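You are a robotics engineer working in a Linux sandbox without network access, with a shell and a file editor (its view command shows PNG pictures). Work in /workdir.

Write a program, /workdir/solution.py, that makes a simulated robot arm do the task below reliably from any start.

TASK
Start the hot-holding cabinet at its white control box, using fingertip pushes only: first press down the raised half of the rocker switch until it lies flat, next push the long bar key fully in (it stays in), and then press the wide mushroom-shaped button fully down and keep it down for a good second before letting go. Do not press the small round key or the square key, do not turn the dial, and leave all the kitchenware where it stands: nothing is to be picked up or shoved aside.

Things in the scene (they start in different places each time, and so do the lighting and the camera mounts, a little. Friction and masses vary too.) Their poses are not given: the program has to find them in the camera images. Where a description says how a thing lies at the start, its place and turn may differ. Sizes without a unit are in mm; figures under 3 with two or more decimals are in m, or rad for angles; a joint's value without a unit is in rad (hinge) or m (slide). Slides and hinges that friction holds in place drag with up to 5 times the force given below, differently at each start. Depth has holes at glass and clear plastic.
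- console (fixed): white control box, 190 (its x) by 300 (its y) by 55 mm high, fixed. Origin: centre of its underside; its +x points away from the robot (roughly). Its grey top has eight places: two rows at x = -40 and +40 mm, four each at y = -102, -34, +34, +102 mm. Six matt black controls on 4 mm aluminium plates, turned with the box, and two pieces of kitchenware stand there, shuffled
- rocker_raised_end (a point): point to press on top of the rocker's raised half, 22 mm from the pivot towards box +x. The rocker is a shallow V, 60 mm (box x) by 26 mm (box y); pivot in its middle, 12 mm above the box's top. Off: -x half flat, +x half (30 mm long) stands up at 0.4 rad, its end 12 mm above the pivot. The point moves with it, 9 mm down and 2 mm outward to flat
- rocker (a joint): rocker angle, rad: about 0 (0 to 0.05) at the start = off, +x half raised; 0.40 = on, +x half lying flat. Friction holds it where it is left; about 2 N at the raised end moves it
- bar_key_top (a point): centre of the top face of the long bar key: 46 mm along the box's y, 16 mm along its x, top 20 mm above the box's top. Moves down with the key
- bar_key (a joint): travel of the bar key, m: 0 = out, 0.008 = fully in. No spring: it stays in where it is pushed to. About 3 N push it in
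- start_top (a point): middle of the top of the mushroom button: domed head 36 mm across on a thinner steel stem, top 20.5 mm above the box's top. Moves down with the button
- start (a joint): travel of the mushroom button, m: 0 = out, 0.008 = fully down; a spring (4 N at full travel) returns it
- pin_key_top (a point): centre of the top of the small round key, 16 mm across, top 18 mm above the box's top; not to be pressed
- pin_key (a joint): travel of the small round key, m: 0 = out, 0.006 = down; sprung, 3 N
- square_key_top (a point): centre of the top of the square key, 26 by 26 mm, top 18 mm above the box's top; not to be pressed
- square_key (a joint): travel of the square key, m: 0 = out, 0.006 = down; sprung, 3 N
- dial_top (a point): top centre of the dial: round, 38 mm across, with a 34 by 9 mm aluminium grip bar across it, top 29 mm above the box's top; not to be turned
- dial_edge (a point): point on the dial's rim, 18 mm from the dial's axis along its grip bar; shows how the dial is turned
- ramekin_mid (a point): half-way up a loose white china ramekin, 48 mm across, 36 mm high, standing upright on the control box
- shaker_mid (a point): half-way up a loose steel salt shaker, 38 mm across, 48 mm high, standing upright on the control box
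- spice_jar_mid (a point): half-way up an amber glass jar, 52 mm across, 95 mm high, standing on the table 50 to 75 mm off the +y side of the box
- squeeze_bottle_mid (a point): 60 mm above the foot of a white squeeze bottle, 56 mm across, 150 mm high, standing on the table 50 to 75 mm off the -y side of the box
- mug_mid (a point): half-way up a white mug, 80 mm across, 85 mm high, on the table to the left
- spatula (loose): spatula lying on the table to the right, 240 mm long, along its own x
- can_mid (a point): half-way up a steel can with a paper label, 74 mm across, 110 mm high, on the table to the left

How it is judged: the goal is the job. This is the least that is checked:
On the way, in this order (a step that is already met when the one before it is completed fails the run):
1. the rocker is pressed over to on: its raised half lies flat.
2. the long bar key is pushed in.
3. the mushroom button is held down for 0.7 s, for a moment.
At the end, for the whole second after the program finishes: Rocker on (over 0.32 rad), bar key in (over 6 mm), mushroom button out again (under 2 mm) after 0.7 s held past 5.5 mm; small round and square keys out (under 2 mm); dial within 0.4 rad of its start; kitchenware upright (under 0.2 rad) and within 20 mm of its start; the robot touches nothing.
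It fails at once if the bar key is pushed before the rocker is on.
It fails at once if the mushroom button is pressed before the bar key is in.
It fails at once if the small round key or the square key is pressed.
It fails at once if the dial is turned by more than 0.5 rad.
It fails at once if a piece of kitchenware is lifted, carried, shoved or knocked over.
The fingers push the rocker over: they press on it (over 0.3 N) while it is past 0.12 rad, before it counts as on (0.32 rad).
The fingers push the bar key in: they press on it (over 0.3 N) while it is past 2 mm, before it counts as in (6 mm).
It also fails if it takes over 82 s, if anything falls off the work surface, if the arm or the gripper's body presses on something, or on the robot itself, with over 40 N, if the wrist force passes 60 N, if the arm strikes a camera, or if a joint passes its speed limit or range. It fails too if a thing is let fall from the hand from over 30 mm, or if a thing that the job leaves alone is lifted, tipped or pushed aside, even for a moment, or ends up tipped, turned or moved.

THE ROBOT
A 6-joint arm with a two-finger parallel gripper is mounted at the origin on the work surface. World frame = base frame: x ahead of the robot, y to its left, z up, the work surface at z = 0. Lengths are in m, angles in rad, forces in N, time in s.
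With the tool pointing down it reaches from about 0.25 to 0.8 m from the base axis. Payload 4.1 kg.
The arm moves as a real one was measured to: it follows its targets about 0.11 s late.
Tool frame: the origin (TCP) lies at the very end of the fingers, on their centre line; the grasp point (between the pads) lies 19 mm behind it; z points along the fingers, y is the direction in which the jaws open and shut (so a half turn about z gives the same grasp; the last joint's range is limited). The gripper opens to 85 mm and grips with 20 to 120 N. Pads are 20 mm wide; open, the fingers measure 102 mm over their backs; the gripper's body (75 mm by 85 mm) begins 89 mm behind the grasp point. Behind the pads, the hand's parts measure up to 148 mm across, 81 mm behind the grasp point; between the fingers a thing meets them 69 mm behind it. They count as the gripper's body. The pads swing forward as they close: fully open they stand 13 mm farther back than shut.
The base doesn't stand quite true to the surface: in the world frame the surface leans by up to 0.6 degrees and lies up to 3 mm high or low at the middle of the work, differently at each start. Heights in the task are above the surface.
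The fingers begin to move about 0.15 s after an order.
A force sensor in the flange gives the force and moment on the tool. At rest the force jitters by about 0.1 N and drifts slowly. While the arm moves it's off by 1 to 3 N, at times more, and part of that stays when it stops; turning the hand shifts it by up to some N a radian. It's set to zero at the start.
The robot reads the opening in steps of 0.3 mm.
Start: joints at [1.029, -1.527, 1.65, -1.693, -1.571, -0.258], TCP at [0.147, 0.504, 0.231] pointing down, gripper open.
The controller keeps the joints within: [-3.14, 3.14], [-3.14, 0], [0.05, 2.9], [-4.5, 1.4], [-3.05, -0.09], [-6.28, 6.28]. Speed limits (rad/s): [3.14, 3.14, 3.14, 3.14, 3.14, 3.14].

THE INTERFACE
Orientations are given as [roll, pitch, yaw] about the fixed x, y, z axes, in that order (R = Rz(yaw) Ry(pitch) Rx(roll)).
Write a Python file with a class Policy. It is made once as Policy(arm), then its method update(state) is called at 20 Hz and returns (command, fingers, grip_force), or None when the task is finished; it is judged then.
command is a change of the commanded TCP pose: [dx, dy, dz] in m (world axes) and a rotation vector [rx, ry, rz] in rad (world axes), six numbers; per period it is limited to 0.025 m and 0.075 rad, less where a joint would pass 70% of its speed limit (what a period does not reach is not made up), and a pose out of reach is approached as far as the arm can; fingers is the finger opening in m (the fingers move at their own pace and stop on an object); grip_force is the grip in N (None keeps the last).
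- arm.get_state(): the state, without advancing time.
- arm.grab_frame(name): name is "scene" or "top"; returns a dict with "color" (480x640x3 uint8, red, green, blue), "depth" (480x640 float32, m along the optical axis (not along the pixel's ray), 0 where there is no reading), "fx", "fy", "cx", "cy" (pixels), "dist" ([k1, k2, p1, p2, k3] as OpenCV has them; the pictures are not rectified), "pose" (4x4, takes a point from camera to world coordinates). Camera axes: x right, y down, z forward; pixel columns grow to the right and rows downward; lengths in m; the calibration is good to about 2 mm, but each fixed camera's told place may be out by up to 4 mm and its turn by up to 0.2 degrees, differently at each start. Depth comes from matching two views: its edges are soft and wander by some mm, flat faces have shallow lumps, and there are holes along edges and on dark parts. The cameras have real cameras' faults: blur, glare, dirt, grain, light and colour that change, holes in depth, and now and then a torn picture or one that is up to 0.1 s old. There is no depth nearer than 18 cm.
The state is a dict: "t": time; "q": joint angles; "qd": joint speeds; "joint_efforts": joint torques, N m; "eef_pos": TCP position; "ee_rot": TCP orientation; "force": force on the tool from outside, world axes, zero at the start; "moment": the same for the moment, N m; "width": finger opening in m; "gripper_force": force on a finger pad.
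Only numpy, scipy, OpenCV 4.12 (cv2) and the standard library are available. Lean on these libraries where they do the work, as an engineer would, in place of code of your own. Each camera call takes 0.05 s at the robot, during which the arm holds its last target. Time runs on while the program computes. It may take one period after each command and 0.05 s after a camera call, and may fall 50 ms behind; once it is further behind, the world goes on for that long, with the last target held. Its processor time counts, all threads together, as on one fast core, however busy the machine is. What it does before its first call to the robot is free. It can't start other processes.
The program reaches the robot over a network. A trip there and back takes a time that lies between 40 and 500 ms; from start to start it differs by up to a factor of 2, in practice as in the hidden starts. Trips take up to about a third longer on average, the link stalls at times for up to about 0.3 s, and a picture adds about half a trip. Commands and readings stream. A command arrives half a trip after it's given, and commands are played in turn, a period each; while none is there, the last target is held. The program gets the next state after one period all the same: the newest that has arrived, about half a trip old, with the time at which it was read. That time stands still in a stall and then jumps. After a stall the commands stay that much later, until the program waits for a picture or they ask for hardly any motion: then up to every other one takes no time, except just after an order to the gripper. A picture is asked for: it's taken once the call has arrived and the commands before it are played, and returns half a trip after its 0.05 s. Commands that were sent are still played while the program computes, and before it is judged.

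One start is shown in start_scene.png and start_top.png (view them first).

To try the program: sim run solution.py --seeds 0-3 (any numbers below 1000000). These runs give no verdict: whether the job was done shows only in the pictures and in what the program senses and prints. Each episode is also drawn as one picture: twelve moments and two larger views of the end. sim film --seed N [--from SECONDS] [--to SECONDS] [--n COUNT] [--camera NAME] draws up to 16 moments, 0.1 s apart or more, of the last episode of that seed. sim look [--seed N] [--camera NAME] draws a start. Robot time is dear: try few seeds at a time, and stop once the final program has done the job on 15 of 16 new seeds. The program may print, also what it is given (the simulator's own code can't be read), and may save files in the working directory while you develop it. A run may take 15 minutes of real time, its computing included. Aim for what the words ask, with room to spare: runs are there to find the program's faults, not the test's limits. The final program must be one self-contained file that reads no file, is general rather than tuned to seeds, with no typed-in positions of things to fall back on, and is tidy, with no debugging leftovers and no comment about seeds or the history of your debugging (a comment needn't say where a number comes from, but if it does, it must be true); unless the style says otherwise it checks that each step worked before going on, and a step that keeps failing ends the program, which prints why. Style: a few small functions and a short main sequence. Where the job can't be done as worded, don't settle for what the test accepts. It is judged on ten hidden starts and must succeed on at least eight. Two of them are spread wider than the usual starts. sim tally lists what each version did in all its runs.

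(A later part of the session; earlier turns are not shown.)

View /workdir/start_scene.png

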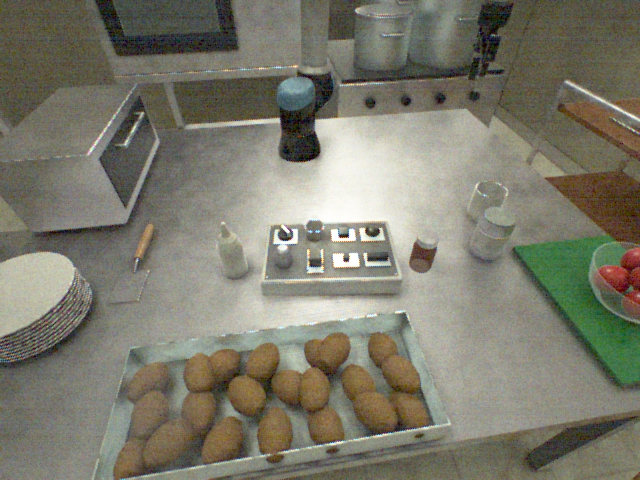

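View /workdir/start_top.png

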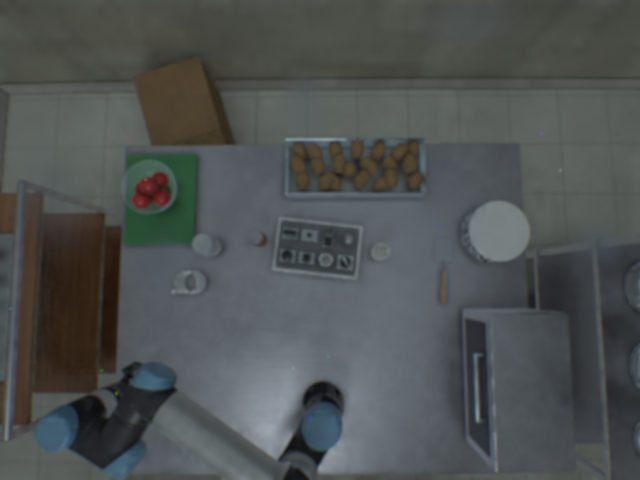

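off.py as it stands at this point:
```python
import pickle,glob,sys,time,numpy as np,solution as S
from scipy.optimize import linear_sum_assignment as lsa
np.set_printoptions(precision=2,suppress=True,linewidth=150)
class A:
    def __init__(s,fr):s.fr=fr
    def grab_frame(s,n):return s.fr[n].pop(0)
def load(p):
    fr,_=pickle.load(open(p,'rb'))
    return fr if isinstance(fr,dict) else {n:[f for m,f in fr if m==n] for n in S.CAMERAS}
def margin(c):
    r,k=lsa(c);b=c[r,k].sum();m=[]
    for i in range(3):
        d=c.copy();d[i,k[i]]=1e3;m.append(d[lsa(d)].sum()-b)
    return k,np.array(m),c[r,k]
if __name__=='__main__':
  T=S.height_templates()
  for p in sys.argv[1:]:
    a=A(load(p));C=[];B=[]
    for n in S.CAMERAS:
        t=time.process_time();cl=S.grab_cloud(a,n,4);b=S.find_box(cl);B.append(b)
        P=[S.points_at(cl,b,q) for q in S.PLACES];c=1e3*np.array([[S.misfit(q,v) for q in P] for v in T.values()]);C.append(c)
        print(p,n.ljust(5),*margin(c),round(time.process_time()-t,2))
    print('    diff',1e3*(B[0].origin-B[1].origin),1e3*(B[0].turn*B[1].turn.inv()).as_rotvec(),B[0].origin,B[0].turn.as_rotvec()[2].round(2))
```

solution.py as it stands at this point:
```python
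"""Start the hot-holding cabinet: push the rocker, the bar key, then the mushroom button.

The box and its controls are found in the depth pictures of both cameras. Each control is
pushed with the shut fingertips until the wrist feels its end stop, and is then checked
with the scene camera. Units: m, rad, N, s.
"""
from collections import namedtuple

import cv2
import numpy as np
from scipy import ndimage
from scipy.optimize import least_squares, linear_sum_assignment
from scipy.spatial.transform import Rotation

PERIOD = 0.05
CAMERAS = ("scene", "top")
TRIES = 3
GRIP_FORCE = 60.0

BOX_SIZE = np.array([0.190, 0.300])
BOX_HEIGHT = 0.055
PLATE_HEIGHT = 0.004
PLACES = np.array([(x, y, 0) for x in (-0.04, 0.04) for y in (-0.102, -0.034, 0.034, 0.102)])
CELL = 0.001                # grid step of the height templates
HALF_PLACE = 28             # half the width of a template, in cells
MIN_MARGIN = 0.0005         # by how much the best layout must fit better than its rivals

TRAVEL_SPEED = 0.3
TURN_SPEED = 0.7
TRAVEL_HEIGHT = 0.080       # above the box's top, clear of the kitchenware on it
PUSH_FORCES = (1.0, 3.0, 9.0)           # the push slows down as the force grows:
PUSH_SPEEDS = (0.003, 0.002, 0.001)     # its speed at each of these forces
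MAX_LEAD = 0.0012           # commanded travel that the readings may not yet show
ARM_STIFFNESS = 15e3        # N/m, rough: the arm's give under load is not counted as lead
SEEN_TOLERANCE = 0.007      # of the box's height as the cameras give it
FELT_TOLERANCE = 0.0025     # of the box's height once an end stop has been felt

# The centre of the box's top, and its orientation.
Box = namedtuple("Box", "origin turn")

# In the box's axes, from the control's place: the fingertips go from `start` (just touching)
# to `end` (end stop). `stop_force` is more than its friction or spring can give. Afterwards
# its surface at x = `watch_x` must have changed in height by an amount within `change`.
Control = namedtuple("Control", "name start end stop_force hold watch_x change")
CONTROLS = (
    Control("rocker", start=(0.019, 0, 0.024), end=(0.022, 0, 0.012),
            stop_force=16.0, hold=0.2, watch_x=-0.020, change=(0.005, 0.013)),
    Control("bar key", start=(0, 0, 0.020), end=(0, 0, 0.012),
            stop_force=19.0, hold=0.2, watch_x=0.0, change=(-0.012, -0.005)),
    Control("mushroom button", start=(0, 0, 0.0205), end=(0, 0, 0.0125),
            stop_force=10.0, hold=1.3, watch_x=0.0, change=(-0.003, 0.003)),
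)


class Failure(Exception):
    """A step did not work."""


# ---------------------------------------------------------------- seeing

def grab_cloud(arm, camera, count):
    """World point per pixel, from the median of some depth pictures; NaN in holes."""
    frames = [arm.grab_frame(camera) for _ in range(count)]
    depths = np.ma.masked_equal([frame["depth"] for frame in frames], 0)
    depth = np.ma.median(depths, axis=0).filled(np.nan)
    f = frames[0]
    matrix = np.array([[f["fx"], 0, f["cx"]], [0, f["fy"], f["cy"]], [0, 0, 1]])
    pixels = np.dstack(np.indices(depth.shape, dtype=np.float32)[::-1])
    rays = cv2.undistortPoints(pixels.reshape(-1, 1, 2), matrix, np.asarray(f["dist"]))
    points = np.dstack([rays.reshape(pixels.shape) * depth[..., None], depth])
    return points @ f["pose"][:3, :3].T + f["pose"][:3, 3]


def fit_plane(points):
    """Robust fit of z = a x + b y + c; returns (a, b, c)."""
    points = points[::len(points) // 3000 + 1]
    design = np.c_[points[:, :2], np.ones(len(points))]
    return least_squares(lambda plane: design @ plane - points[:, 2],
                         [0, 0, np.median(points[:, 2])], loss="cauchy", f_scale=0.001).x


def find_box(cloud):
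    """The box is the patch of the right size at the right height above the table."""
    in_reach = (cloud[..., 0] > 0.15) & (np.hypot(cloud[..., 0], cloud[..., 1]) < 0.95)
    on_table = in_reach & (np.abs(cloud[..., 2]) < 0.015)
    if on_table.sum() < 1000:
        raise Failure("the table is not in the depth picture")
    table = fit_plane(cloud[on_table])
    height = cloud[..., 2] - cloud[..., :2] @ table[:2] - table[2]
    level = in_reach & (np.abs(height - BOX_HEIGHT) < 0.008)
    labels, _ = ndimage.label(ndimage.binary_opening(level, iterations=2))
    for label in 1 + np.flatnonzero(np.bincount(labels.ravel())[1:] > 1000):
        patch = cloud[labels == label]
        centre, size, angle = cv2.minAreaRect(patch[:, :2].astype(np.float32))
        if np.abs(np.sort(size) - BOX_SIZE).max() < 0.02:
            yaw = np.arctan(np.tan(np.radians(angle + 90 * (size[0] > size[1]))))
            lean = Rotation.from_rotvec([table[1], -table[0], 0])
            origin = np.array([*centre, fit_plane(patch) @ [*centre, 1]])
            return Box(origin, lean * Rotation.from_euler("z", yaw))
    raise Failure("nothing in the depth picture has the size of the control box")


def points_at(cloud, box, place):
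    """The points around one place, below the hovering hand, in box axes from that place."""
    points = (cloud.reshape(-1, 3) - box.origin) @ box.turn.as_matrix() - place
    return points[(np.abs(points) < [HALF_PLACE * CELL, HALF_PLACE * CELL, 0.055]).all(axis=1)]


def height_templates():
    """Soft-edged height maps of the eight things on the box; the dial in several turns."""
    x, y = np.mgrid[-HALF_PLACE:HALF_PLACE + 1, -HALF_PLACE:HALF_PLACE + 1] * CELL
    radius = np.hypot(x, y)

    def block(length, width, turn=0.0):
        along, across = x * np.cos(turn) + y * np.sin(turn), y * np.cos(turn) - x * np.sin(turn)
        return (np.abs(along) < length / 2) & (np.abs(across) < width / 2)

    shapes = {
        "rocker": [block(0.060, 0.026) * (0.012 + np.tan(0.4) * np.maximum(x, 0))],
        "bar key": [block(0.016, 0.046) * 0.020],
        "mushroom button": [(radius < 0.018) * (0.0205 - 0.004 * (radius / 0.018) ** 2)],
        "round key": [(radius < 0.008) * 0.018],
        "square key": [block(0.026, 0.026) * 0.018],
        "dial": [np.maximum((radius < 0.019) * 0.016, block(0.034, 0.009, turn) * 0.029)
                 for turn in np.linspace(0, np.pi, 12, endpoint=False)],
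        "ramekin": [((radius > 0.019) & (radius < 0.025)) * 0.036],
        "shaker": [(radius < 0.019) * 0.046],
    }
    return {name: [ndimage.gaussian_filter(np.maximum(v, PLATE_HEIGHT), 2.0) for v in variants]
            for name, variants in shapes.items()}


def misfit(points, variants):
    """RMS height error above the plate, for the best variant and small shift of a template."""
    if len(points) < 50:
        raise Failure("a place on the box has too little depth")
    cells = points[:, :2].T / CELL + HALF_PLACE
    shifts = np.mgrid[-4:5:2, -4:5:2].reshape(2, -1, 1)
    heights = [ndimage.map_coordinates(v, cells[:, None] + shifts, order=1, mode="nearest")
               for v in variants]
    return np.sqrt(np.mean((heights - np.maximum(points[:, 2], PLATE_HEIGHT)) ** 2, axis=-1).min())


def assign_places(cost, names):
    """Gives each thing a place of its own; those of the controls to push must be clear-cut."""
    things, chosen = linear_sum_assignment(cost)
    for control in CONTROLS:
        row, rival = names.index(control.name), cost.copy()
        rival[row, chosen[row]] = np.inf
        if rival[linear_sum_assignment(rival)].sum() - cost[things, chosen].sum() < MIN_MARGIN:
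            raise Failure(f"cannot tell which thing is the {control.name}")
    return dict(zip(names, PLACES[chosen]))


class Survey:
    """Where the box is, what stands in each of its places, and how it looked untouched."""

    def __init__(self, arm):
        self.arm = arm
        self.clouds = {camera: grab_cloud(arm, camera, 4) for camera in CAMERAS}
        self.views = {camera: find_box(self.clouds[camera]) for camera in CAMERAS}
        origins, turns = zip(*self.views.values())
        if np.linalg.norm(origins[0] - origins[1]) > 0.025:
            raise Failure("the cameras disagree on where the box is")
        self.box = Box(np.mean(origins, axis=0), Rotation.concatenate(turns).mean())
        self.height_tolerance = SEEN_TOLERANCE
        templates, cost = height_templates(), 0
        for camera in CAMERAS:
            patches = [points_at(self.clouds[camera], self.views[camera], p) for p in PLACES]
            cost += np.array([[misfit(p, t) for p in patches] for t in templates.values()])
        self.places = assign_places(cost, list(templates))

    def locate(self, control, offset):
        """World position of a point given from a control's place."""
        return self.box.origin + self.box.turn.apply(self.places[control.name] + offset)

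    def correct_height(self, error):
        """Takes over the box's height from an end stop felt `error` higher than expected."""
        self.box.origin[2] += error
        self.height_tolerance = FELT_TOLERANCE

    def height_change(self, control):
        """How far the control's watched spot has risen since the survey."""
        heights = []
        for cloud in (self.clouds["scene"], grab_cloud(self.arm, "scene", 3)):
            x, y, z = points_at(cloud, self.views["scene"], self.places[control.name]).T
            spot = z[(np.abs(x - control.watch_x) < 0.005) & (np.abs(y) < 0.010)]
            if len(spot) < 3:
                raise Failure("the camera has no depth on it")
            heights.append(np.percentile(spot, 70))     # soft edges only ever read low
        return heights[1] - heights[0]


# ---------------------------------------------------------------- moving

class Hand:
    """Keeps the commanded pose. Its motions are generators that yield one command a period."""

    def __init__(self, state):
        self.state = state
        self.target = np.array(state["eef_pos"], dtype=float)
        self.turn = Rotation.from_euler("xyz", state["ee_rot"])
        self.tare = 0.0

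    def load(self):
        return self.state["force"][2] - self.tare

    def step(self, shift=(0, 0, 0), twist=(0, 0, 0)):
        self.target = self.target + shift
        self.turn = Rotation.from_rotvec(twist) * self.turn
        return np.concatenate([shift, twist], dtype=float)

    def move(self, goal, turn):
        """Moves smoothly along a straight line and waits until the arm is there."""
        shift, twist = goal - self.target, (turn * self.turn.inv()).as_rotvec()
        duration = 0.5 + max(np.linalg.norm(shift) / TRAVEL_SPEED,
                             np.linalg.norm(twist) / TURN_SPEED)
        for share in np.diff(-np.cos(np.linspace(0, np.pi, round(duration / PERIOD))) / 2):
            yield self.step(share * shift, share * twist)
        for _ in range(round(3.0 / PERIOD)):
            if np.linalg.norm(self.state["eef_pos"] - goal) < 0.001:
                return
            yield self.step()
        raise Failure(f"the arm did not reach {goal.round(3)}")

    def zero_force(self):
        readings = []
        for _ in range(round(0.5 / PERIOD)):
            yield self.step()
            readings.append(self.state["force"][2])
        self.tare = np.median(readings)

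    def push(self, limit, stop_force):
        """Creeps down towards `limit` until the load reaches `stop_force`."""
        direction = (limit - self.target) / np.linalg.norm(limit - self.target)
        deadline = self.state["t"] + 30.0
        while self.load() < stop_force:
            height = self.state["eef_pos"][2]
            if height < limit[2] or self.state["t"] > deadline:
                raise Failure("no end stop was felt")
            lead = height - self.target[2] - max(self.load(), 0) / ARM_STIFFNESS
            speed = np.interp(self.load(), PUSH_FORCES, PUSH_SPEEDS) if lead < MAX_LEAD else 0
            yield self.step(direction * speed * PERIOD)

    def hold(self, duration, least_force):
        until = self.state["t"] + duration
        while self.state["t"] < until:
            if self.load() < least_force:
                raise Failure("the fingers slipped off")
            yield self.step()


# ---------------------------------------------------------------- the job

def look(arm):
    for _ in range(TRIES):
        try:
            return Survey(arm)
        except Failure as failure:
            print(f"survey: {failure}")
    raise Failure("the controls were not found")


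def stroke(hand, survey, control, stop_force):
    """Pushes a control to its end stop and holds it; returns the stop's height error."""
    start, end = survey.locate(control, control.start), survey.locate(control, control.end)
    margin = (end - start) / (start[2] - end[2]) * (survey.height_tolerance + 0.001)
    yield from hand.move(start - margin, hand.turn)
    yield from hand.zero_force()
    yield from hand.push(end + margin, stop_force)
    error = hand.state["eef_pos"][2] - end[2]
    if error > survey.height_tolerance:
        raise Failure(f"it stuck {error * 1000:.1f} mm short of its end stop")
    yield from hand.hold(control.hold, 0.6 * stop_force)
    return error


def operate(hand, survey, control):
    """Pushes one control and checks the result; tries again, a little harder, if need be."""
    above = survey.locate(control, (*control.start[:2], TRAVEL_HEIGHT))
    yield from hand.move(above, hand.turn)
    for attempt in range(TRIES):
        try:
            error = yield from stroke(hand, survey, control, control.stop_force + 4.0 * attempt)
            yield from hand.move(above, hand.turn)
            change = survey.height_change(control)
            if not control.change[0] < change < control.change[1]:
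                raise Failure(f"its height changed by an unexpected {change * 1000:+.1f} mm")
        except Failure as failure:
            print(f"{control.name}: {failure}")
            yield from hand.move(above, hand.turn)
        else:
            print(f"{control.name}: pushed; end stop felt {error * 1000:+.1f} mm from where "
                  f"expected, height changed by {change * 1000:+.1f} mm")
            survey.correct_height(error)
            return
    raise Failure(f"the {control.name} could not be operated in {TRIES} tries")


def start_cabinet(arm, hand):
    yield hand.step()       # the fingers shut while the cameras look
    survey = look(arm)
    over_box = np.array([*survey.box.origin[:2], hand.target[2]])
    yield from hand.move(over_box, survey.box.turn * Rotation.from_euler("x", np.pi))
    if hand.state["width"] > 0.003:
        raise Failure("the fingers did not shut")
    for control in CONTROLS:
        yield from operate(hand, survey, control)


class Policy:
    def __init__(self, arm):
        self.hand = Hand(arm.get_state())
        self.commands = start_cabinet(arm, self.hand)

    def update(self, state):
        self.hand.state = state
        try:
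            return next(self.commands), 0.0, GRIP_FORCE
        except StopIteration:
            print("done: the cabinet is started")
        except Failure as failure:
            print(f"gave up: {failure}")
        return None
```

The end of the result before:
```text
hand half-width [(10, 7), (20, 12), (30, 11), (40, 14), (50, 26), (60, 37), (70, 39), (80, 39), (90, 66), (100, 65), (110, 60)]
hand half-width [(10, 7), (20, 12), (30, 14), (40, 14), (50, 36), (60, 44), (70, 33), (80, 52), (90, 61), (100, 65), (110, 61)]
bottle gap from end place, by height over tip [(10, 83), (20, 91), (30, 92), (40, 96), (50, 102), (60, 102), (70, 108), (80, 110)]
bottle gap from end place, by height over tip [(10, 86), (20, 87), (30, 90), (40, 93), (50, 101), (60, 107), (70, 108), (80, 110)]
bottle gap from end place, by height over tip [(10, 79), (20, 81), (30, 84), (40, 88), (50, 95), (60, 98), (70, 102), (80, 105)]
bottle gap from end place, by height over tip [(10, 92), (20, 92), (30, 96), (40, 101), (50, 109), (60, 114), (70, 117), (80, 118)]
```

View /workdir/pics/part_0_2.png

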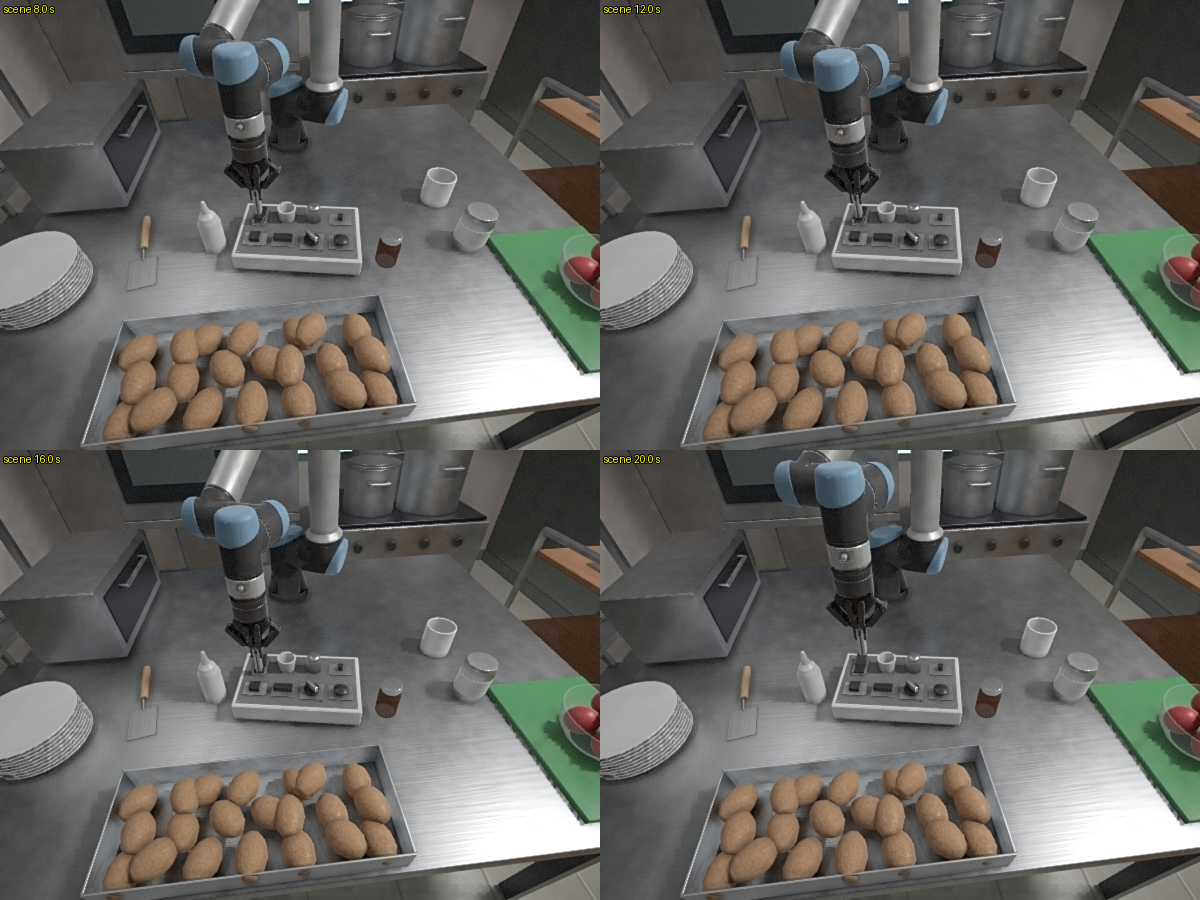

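```bash
cd /workdir; cat > mk.py <<'E'
import numpy as np,off,cv2,solution as S
from scipy import ndimage
R=[]
for s in (1,3):
    fr=off.load(f'data/r{s}.pkl');row=[]
    for n in S.CAMERAS:
        im=fr[n][0]['color'][...,::-1].copy();c=S.grab_cloud(off.A(fr),n,4)
        r=(c[...,0]>.15)&(np.hypot(c[...,0],c[...,1])<.95);t=S.fit_plane(c[r&(abs(c[...,2])<.015)]);h=c[...,2]-c[...,:2]@t[:2]-t[2]
        l=r&(abs(h-.055)<.008);im[l]=(0,0,255);im[ndimage.binary_opening(l,iterations=2)]=(0,255,0);im[np.isnan(h)]=(255,0,0);row.append(im)
    R.append(np.hstack(row))
cv2.imwrite('v.png',np.vstack(R))
E
python3 mk.py
```

View /workdir/v.png

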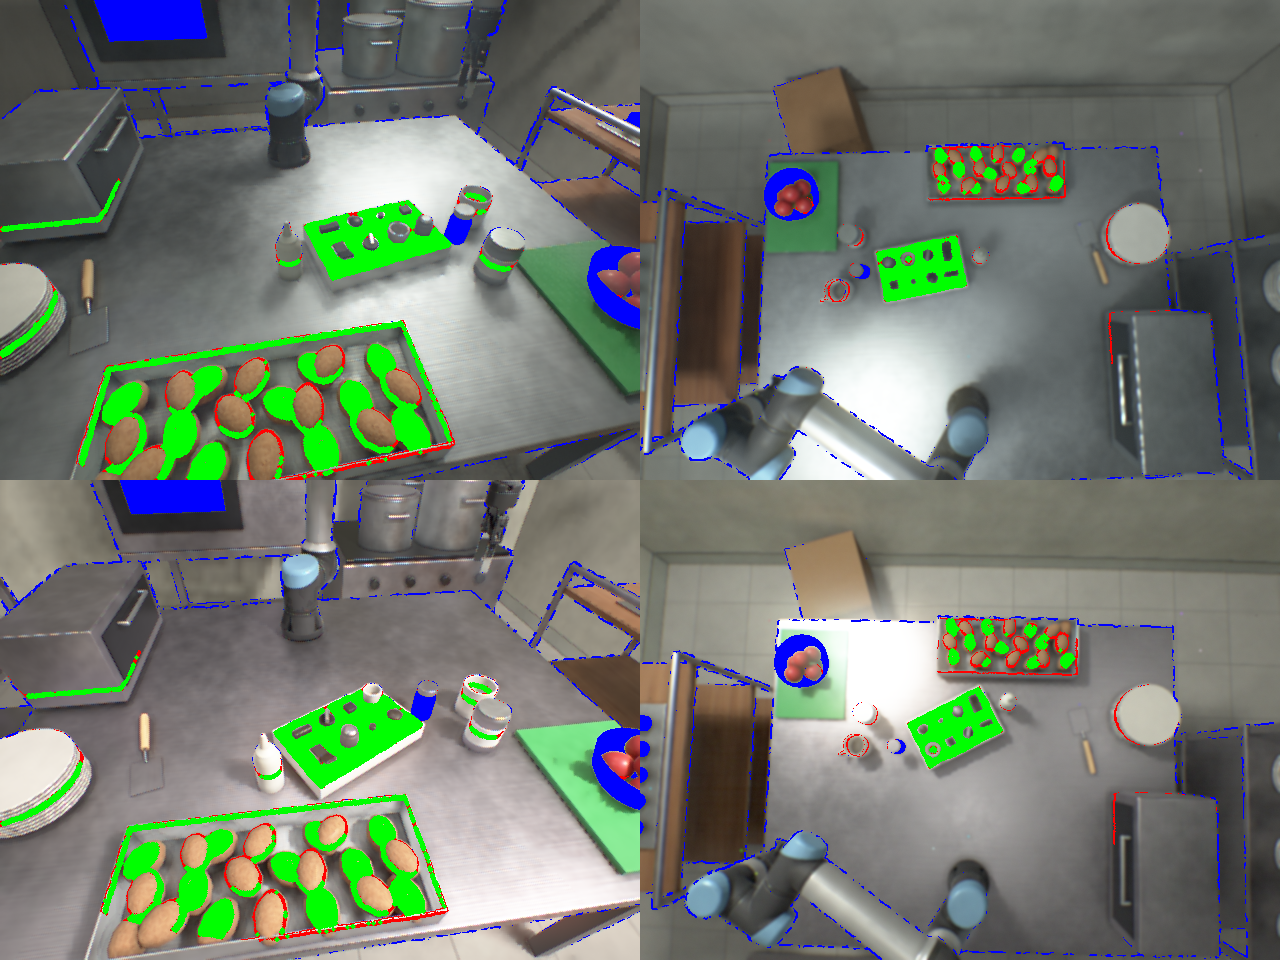

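```bash
cd /workdir; python3 - <<'E'
s=open('solution.py').read()
def rep(a,b):
    global s
    assert s.count(a)==1,a
    s=s.replace(a,b)
rep('''def find_box(cloud):
    """The box is the patch of the right size at the right height above the table."""
''','''def in_box_axes(points, box):
    return (points - box.origin) @ box.turn.as_matrix()


def find_box(cloud, guess=None):
    """The patch of the box's size and height above the table; only near `guess`, if given."""
''')
rep('''< 0.008)
    labels''','''< 0.008)
    if guess is not None:
        level &= (np.abs(in_box_axes(cloud, guess)[..., :2]) < BOX_SIZE / 2 + 0.015).all(axis=-1)
    labels''')
rep('''(cloud.reshape(-1, 3) - box.origin) @ box.turn.as_matrix() - place''','''in_box_axes(cloud.reshape(-1, 3), box) - place''')
rep('''        self.views = {camera: find_box(self.clouds[camera]) for camera in CAMERAS}
''','''        from_above = find_box(self.clouds["top"])
        self.views = {"top": from_above, "scene": find_box(self.clouds["scene"], from_above)}
''')
rep('''        if np.linalg.norm(origins[0] - origins[1]) > 0.025:
            raise Failure("the cameras disagree on where the box is")
''','')
rep('SEEN_TOLERANCE = 0.007','SEEN_TOLERANCE = 0.008')
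open('solution.py','w').write(s)
E
python3 -c "
import off,glob,solution as S
for p in sorted(glob.glob('data/[rs]?.pkl')):
    v=S.Survey(off.A(off.load(p)));print(p,v.box.origin*1e3,[tuple(int(i) for i in v.places[c.name][:2]*1e3) for c in S.CONTROLS])
" && sim run solution.py --seeds 100-107
```

```text
data/r0.pkl [ 534.25 -141.15   58.64] [(40, 34), (40, -34), (40, 102)]
data/r1.pkl [493.06 158.75  53.41] [(40, -102), (-40, -102), (-40, -34)]
data/r2.pkl [531.26 -11.42  56.05] [(-40, -102), (40, -34), (40, 102)]
data/r3.pkl [543.9   59.62  55.12] [(40, -102), (-40, -102), (40, 102)]
data/r4.pkl [552.07  35.34  58.01] [(-40, 102), (40, -102), (40, -34)]
data/s0.pkl [ 534.28 -140.64   58.64] [(40, 34), (40, -34), (40, 102)]
data/s1.pkl [493.14 158.87  53.33] [(40, -102), (-40, -102), (-40, -34)]
data/s2.pkl [531.61 -10.9   56.15] [(-40, -102), (40, -34), (40, 102)]
data/s3.pkl [543.86  59.67  55.02] [(40, -102), (-40, -102), (40, 102)]
seed 100: ran (46.94 s, 0.29 s of it while the program computed)
  peaks (forces smoothed over 0.04 s; joint_speed as a share of its limit): {'wrist_N': 25.39, 'joint_speed': 0.27}
  printed:
    rocker: pushed; end stop felt -2.7 mm from where expected, height changed by +7.8 mm
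    bar key: pushed; end stop felt +0.0 mm from where expected, height changed by -8.4 mm
    mushroom button: pushed; end stop felt +0.1 mm from where expected, height changed by -0.3 mm
    done: the cabinet is started
seed 101: ran (43.74 s, 0.43 s of it while the program computed)
  peaks (forces smoothed over 0.04 s; joint_speed as a share of its limit): {'wrist_N': 26.82, 'joint_speed': 0.29}
  printed:
    rocker: pushed; end stop felt -0.2 mm from where expected, height changed by +9.1 mm
    bar key: pushed; end stop felt -0.1 mm from where expected, height changed by -8.6 mm
    mushroom button: pushed; end stop felt -0.1 mm from where expected, height changed by +0.5 mm
    done: the cabinet is started
seed 102: ran (46.7 s, 0.34 s of it while the program computed)
  peaks (forces smoothed over 0.04 s; joint_speed as a share of its limit): {'wrist_N': 27.87, 'joint_speed': 0.27}
  printed:
    rocker: pushed; end stop felt -4.1 mm from where expected, height changed by +8.2 mm
    bar key: pushed; end stop felt -0.1 mm from where expected, height changed by -8.2 mm
    mushroom button: pushed; end stop felt +0.6 mm from where expected, height changed by -0.0 mm
    done: the cabinet is started
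seed 103: ran (42.03 s, 0.34 s of it while the program computed)
  peaks (forces smoothed over 0.04 s; joint_speed as a share of its limit): {'wrist_N': 26.07, 'joint_speed': 0.35}
  printed:
    rocker: pushed; end stop felt +1.5 mm from where expected, height changed by +8.6 mm
    bar key: pushed; end stop felt -0.4 mm from where expected, height changed by -8.1 mm
    mushroom button: pushed; end stop felt +0.6 mm from where expected, height changed by +1.1 mm
    done: the cabinet is started
seed 104: ran (44.02 s, 0.51 s of it while the program computed)
  peaks (forces smoothed over 0.04 s; joint_speed as a share of its limit): {'wrist_N': 25.72, 'joint_speed': 0.27}
  printed:
    rocker: pushed; end stop felt -0.2 mm from where expected, height changed by +8.2 mm
    bar key: pushed; end stop felt -0.3 mm from where expected, height changed by -8.3 mm
    mushroom button: pushed; end stop felt +0.4 mm from where expected, height changed by +0.4 mm
    done: the cabinet is started
seed 105: ran (43.17 s, 0.48 s of it while the program computed)
  peaks (forces smoothed over 0.04 s; joint_speed as a share of its limit): {'wrist_N': 27.62, 'joint_speed': 0.29}
  printed:
    rocker: pushed; end stop felt -2.1 mm from where expected, height changed by +8.9 mm
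    bar key: pushed; end stop felt -0.1 mm from where expected, height changed by -8.7 mm
    mushroom button: pushed; end stop felt +0.1 mm from where expected, height changed by +0.0 mm
    done: the cabinet is started
seed 106: ran (44.6 s, 0.47 s of it while the program computed)
  peaks (forces smoothed over 0.04 s; joint_speed as a share of its limit): {'wrist_N': 28.17, 'joint_speed': 0.35}
  printed:
    rocker: pushed; end stop felt -1.8 mm from where expected, height changed by +8.8 mm
    bar key: pushed; end stop felt -0.3 mm from where expected, height changed by -8.3 mm
    mushroom button: pushed; end stop felt +0.2 mm from where expected, height changed by +0.0 mm
    done: the cabinet is started
seed 107: ran (41.14 s, 0.38 s of it while the program computed)
  peaks (forces smoothed over 0.04 s; joint_speed as a share of its limit): {'wrist_N': 27.8, 'joint_speed': 0.32}
  printed:
    rocker: pushed; end stop felt +1.4 mm from where expected, height changed by +6.9 mm
    bar key: pushed; end stop felt -0.0 mm from where expected, height changed by -7.6 mm
    mushroom button: pushed; end stop felt +0.2 mm from where expected, height changed by +0.3 mm
    done: the cabinet is started
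seed 100 drawn, picture: /workdir/pics/film_17_100.png
seed 101 drawn, picture: /workdir/pics/film_17_101.png
seed 102 drawn, picture: /workdir/pics/film_17_102.png
seed 103 drawn, picture: /workdir/pics/film_17_103.png
seed 104 drawn, picture: /workdir/pics/film_17_104.png
seed 105 drawn, picture: /workdir/pics/film_17_105.png
seed 106 drawn, picture: /workdir/pics/film_17_106.png
seed 107 drawn, picture: /workdir/pics/film_17_107.png
8 run
```

```bash
cd /workdir; sim run solution.py --seeds 108-115; cat > mont.py <<'E'
import cv2,glob,numpy as np
for k,rg in enumerate((range(100,108),range(108,116))):
    T=[]
    for s in rg:
        im=cv2.imread(glob.glob(f'pics/film_*_{s}.png')[0])
        a=cv2.resize(im[:225,:300],(600,450),interpolation=cv2.INTER_CUBIC);b=im[675:,600:]
        t=np.hstack([cv2.resize(x[150:330,130:530],(500,225),interpolation=cv2.INTER_CUBIC) for x in(a,b,cv2.resize(cv2.convertScaleAbs(cv2.absdiff(im[:225,:300],im[450:675,900:]),alpha=4),(600,450)))])
        cv2.putText(t,str(s),(5,20),0,.7,(0,255,255),2);T.append(t)
    cv2.imwrite(f'm{k}.png',np.vstack(T))
E
python3 mont.py; sim tally
```

View /workdir/m0.png

View /workdir/m1.png

```text
seed 108: ran (47.33 s, 0.47 s of it while the program computed)
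  peaks (forces smoothed over 0.04 s; joint_speed as a share of its limit): {'wrist_N': 25.54, 'joint_speed': 0.31}
  printed:
    rocker: pushed; end stop felt -0.8 mm from where expected, height changed by +8.7 mm
    bar key: pushed; end stop felt -0.4 mm from where expected, height changed by -8.7 mm
    mushroom button: pushed; end stop felt +0.6 mm from where expected, height changed by -0.4 mm
    done: the cabinet is started
seed 109: ran (44.34 s, 0.42 s of it while the program computed)
  peaks (forces smoothed over 0.04 s; joint_speed as a share of its limit): {'wrist_N': 25.91, 'joint_speed': 0.25}
  printed:
    rocker: pushed; end stop felt -2.9 mm from where expected, height changed by +9.3 mm
    bar key: pushed; end stop felt -0.5 mm from where expected, height changed by -8.4 mm
    mushroom button: pushed; end stop felt +0.3 mm from where expected, height changed by -0.5 mm
    done: the cabinet is started
seed 110: ran (42.93 s, 0.5 s of it while the program computed)
  peaks (forces smoothed over 0.04 s; joint_speed as a share of its limit): {'wrist_N': 27.17, 'joint_speed': 0.28}
  printed:
    rocker: pushed; end stop felt +4.7 mm from where expected, height changed by +8.6 mm
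    bar key: pushed; end stop felt -0.3 mm from where expected, height changed by -7.7 mm
    mushroom button: pushed; end stop felt +0.3 mm from where expected, height changed by -0.6 mm
    done: the cabinet is started
seed 111: ran (41.48 s, 0.46 s of it while the program computed)
  peaks (forces smoothed over 0.04 s; joint_speed as a share of its limit): {'wrist_N': 25.79, 'joint_speed': 0.29}
  printed:
    rocker: pushed; end stop felt -1.3 mm from where expected, height changed by +9.0 mm
    bar key: pushed; end stop felt -0.4 mm from where expected, height changed by -8.3 mm
    mushroom button: pushed; end stop felt +0.1 mm from where expected, height changed by +0.3 mm
    done: the cabinet is started
seed 112: ran (43.43 s, 0.44 s of it while the program computed)
  peaks (forces smoothed over 0.04 s; joint_speed as a share of its limit): {'wrist_N': 25.11, 'joint_speed': 0.23}
  printed:
    rocker: pushed; end stop felt -0.7 mm from where expected, height changed by +8.3 mm
    bar key: pushed; end stop felt +0.1 mm from where expected, height changed by -6.9 mm
    mushroom button: pushed; end stop felt +0.1 mm from where expected, height changed by -0.7 mm
    done: the cabinet is started
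seed 113: ran (42.12 s, 0.41 s of it while the program computed)
  peaks (forces smoothed over 0.04 s; joint_speed as a share of its limit): {'wrist_N': 26.19, 'joint_speed': 0.36}
  printed:
    rocker: pushed; end stop felt -2.6 mm from where expected, height changed by +8.4 mm
    bar key: pushed; end stop felt -0.2 mm from where expected, height changed by -8.0 mm
    mushroom button: pushed; end stop felt +0.1 mm from where expected, height changed by +0.2 mm
    done: the cabinet is started
seed 114: ran (46.37 s, 0.47 s of it while the program computed)
  peaks (forces smoothed over 0.04 s; joint_speed as a share of its limit): {'wrist_N': 25.58, 'joint_speed': 0.31}
  printed:
    rocker: pushed; end stop felt -2.8 mm from where expected, height changed by +9.1 mm
    bar key: pushed; end stop felt -0.2 mm from where expected, height changed by -7.9 mm
    mushroom button: pushed; end stop felt +0.2 mm from where expected, height changed by +0.3 mm
    done: the cabinet is started
seed 115: ran (41.96 s, 0.3 s of it while the program computed)
  peaks (forces smoothed over 0.04 s; joint_speed as a share of its limit): {'wrist_N': 25.38, 'joint_speed': 0.25}
  printed:
    rocker: pushed; end stop felt -2.3 mm from where expected, height changed by +8.8 mm
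    bar key: pushed; end stop felt -0.3 mm from where expected, height changed by -7.4 mm
    mushroom button: pushed; end stop felt +0.2 mm from where expected, height changed by -0.1 mm
    done: the cabinet is started
seed 108 drawn, picture: /workdir/pics/film_25_108.png
seed 109 drawn, picture: /workdir/pics/film_25_109.png
seed 110 drawn, picture: /workdir/pics/film_25_110.png
seed 111 drawn, picture: /workdir/pics/film_25_111.png
seed 112 drawn, picture: /workdir/pics/film_25_112.png
seed 113 drawn, picture: /workdir/pics/film_25_113.png
seed 114 drawn, picture: /workdir/pics/film_25_114.png
seed 115 drawn, picture: /workdir/pics/film_25_115.png
8 run
version 1, cap.py: 4 runs, on seeds 0-3; peak wrist force 0 N, highest fall 0 mm, largest shift of a thing to be left alone 0 mm
version 2, dev.py: 1 runs, on seeds 0; peak wrist force 41 N, highest fall 0 mm, largest shift of a thing to be left alone 0 mm
version 3, dev.py: 4 runs, on seeds 1-4; peak wrist force 27 N, highest fall 0 mm, largest shift of a thing to be left alone 0 mm
version 4, solution.py as it stands: 16 runs, on seeds 100-115; peak wrist force 28 N, highest fall 0 mm, largest shift of a thing to be left alone 0 mm
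```

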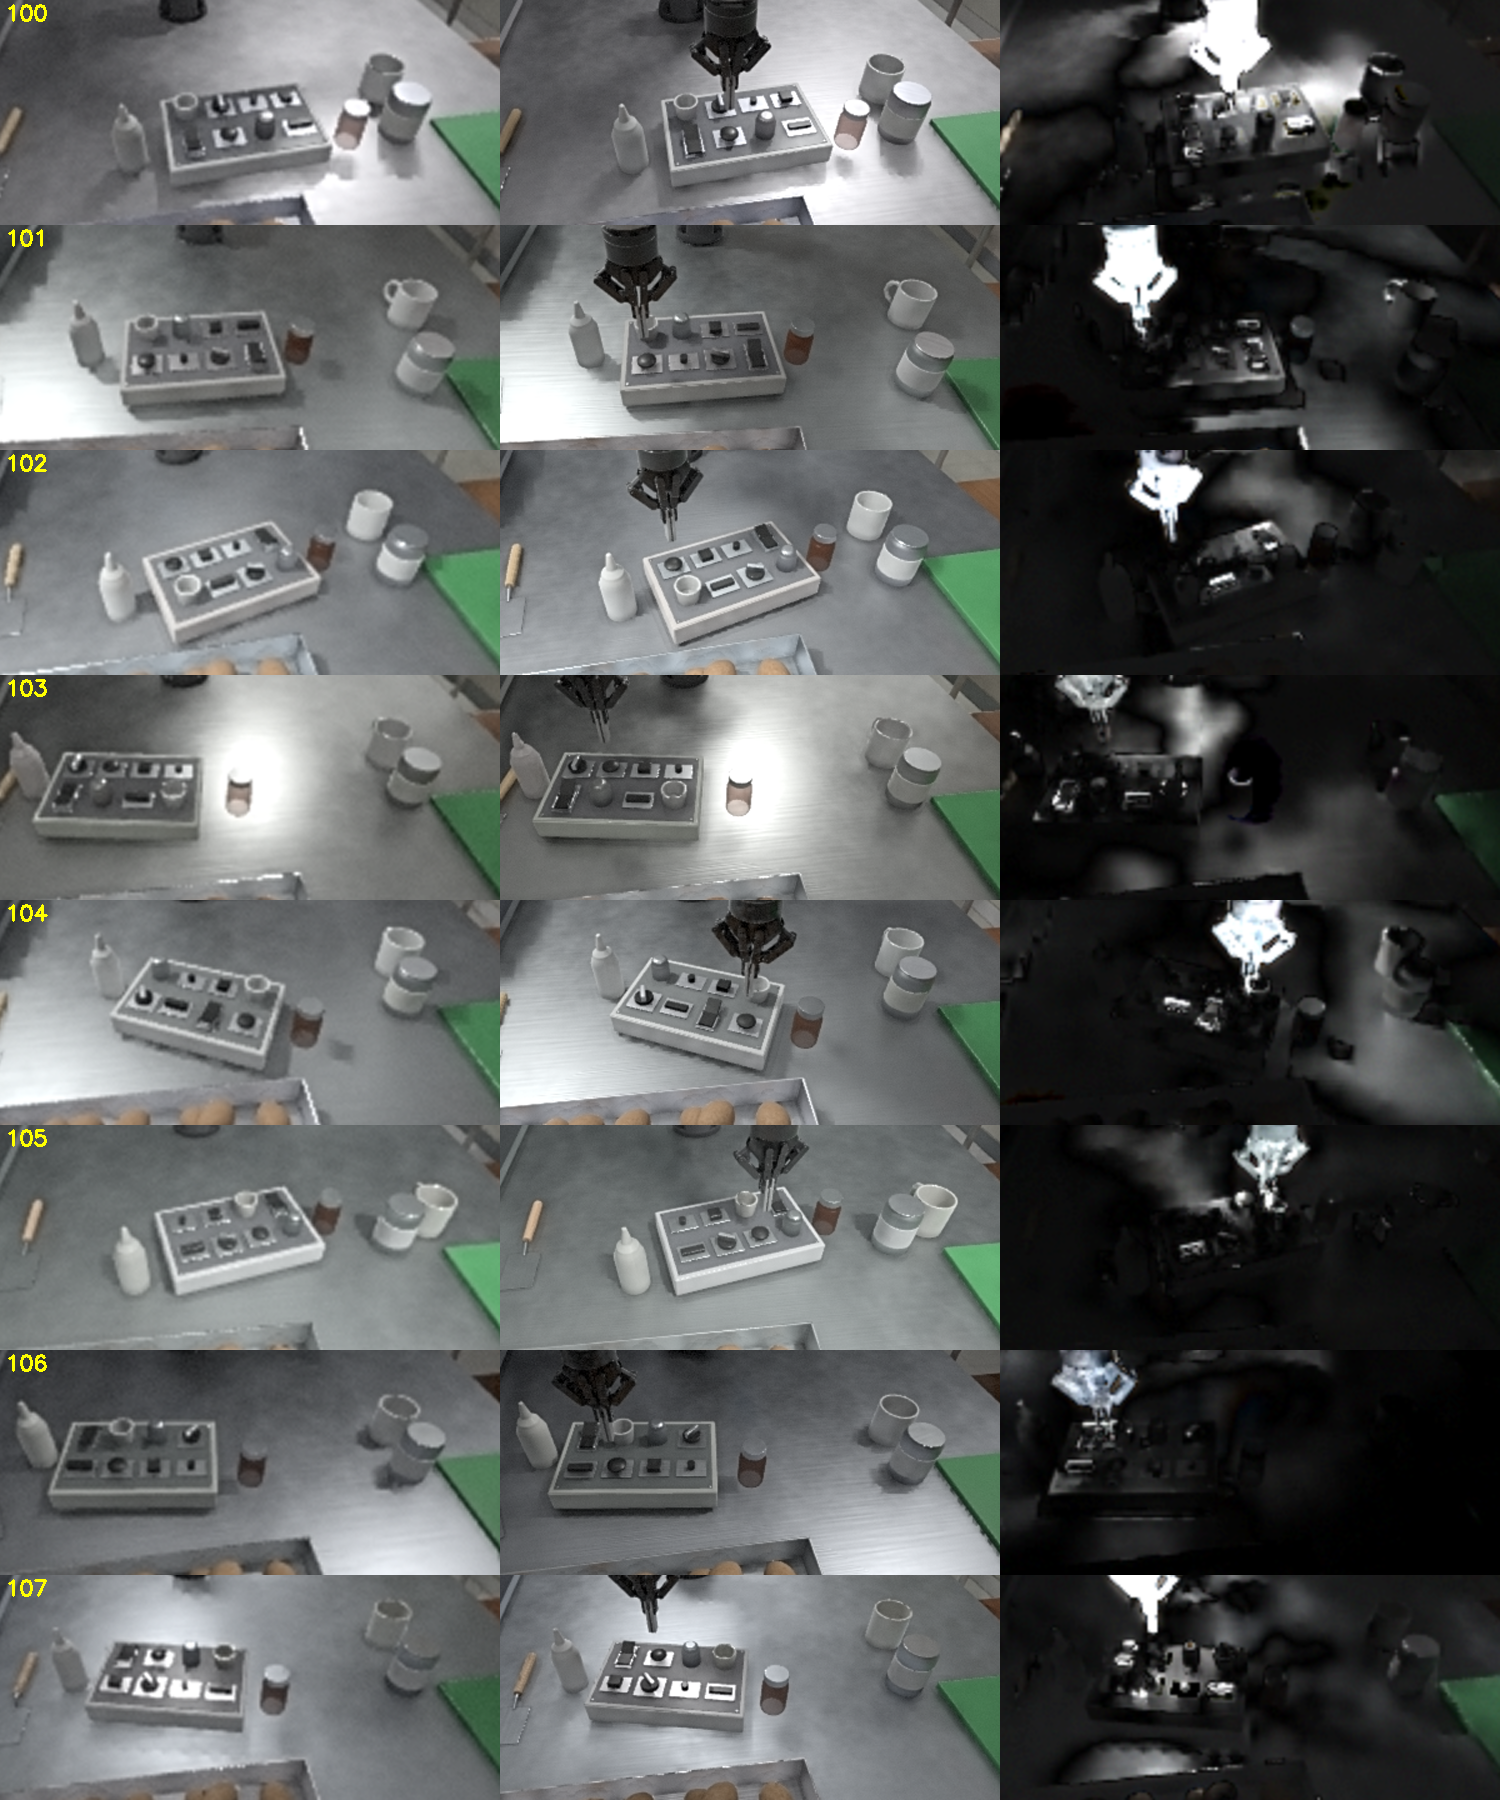

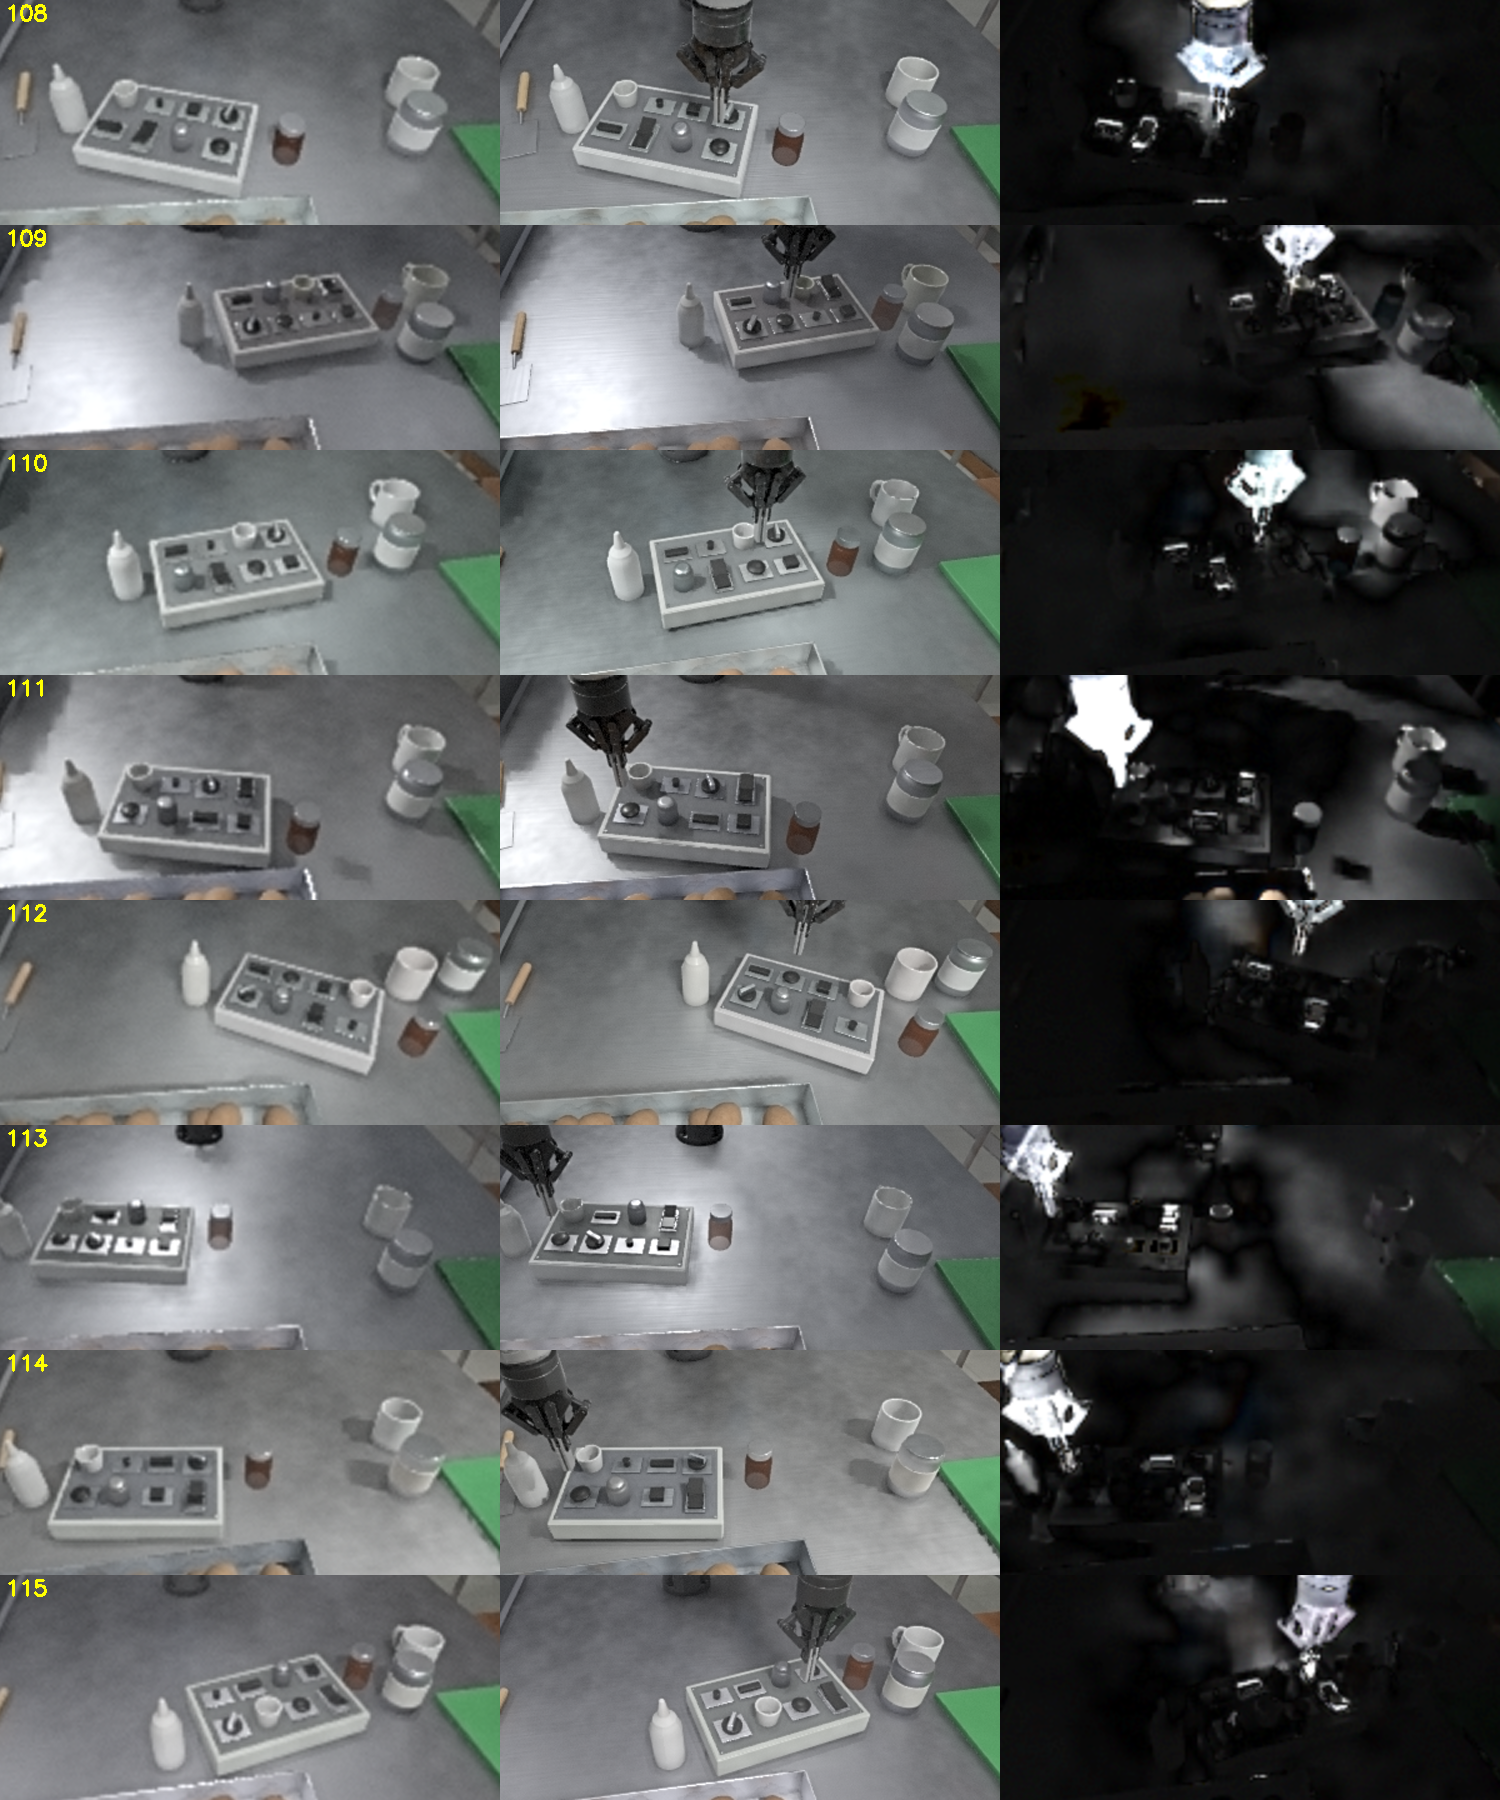

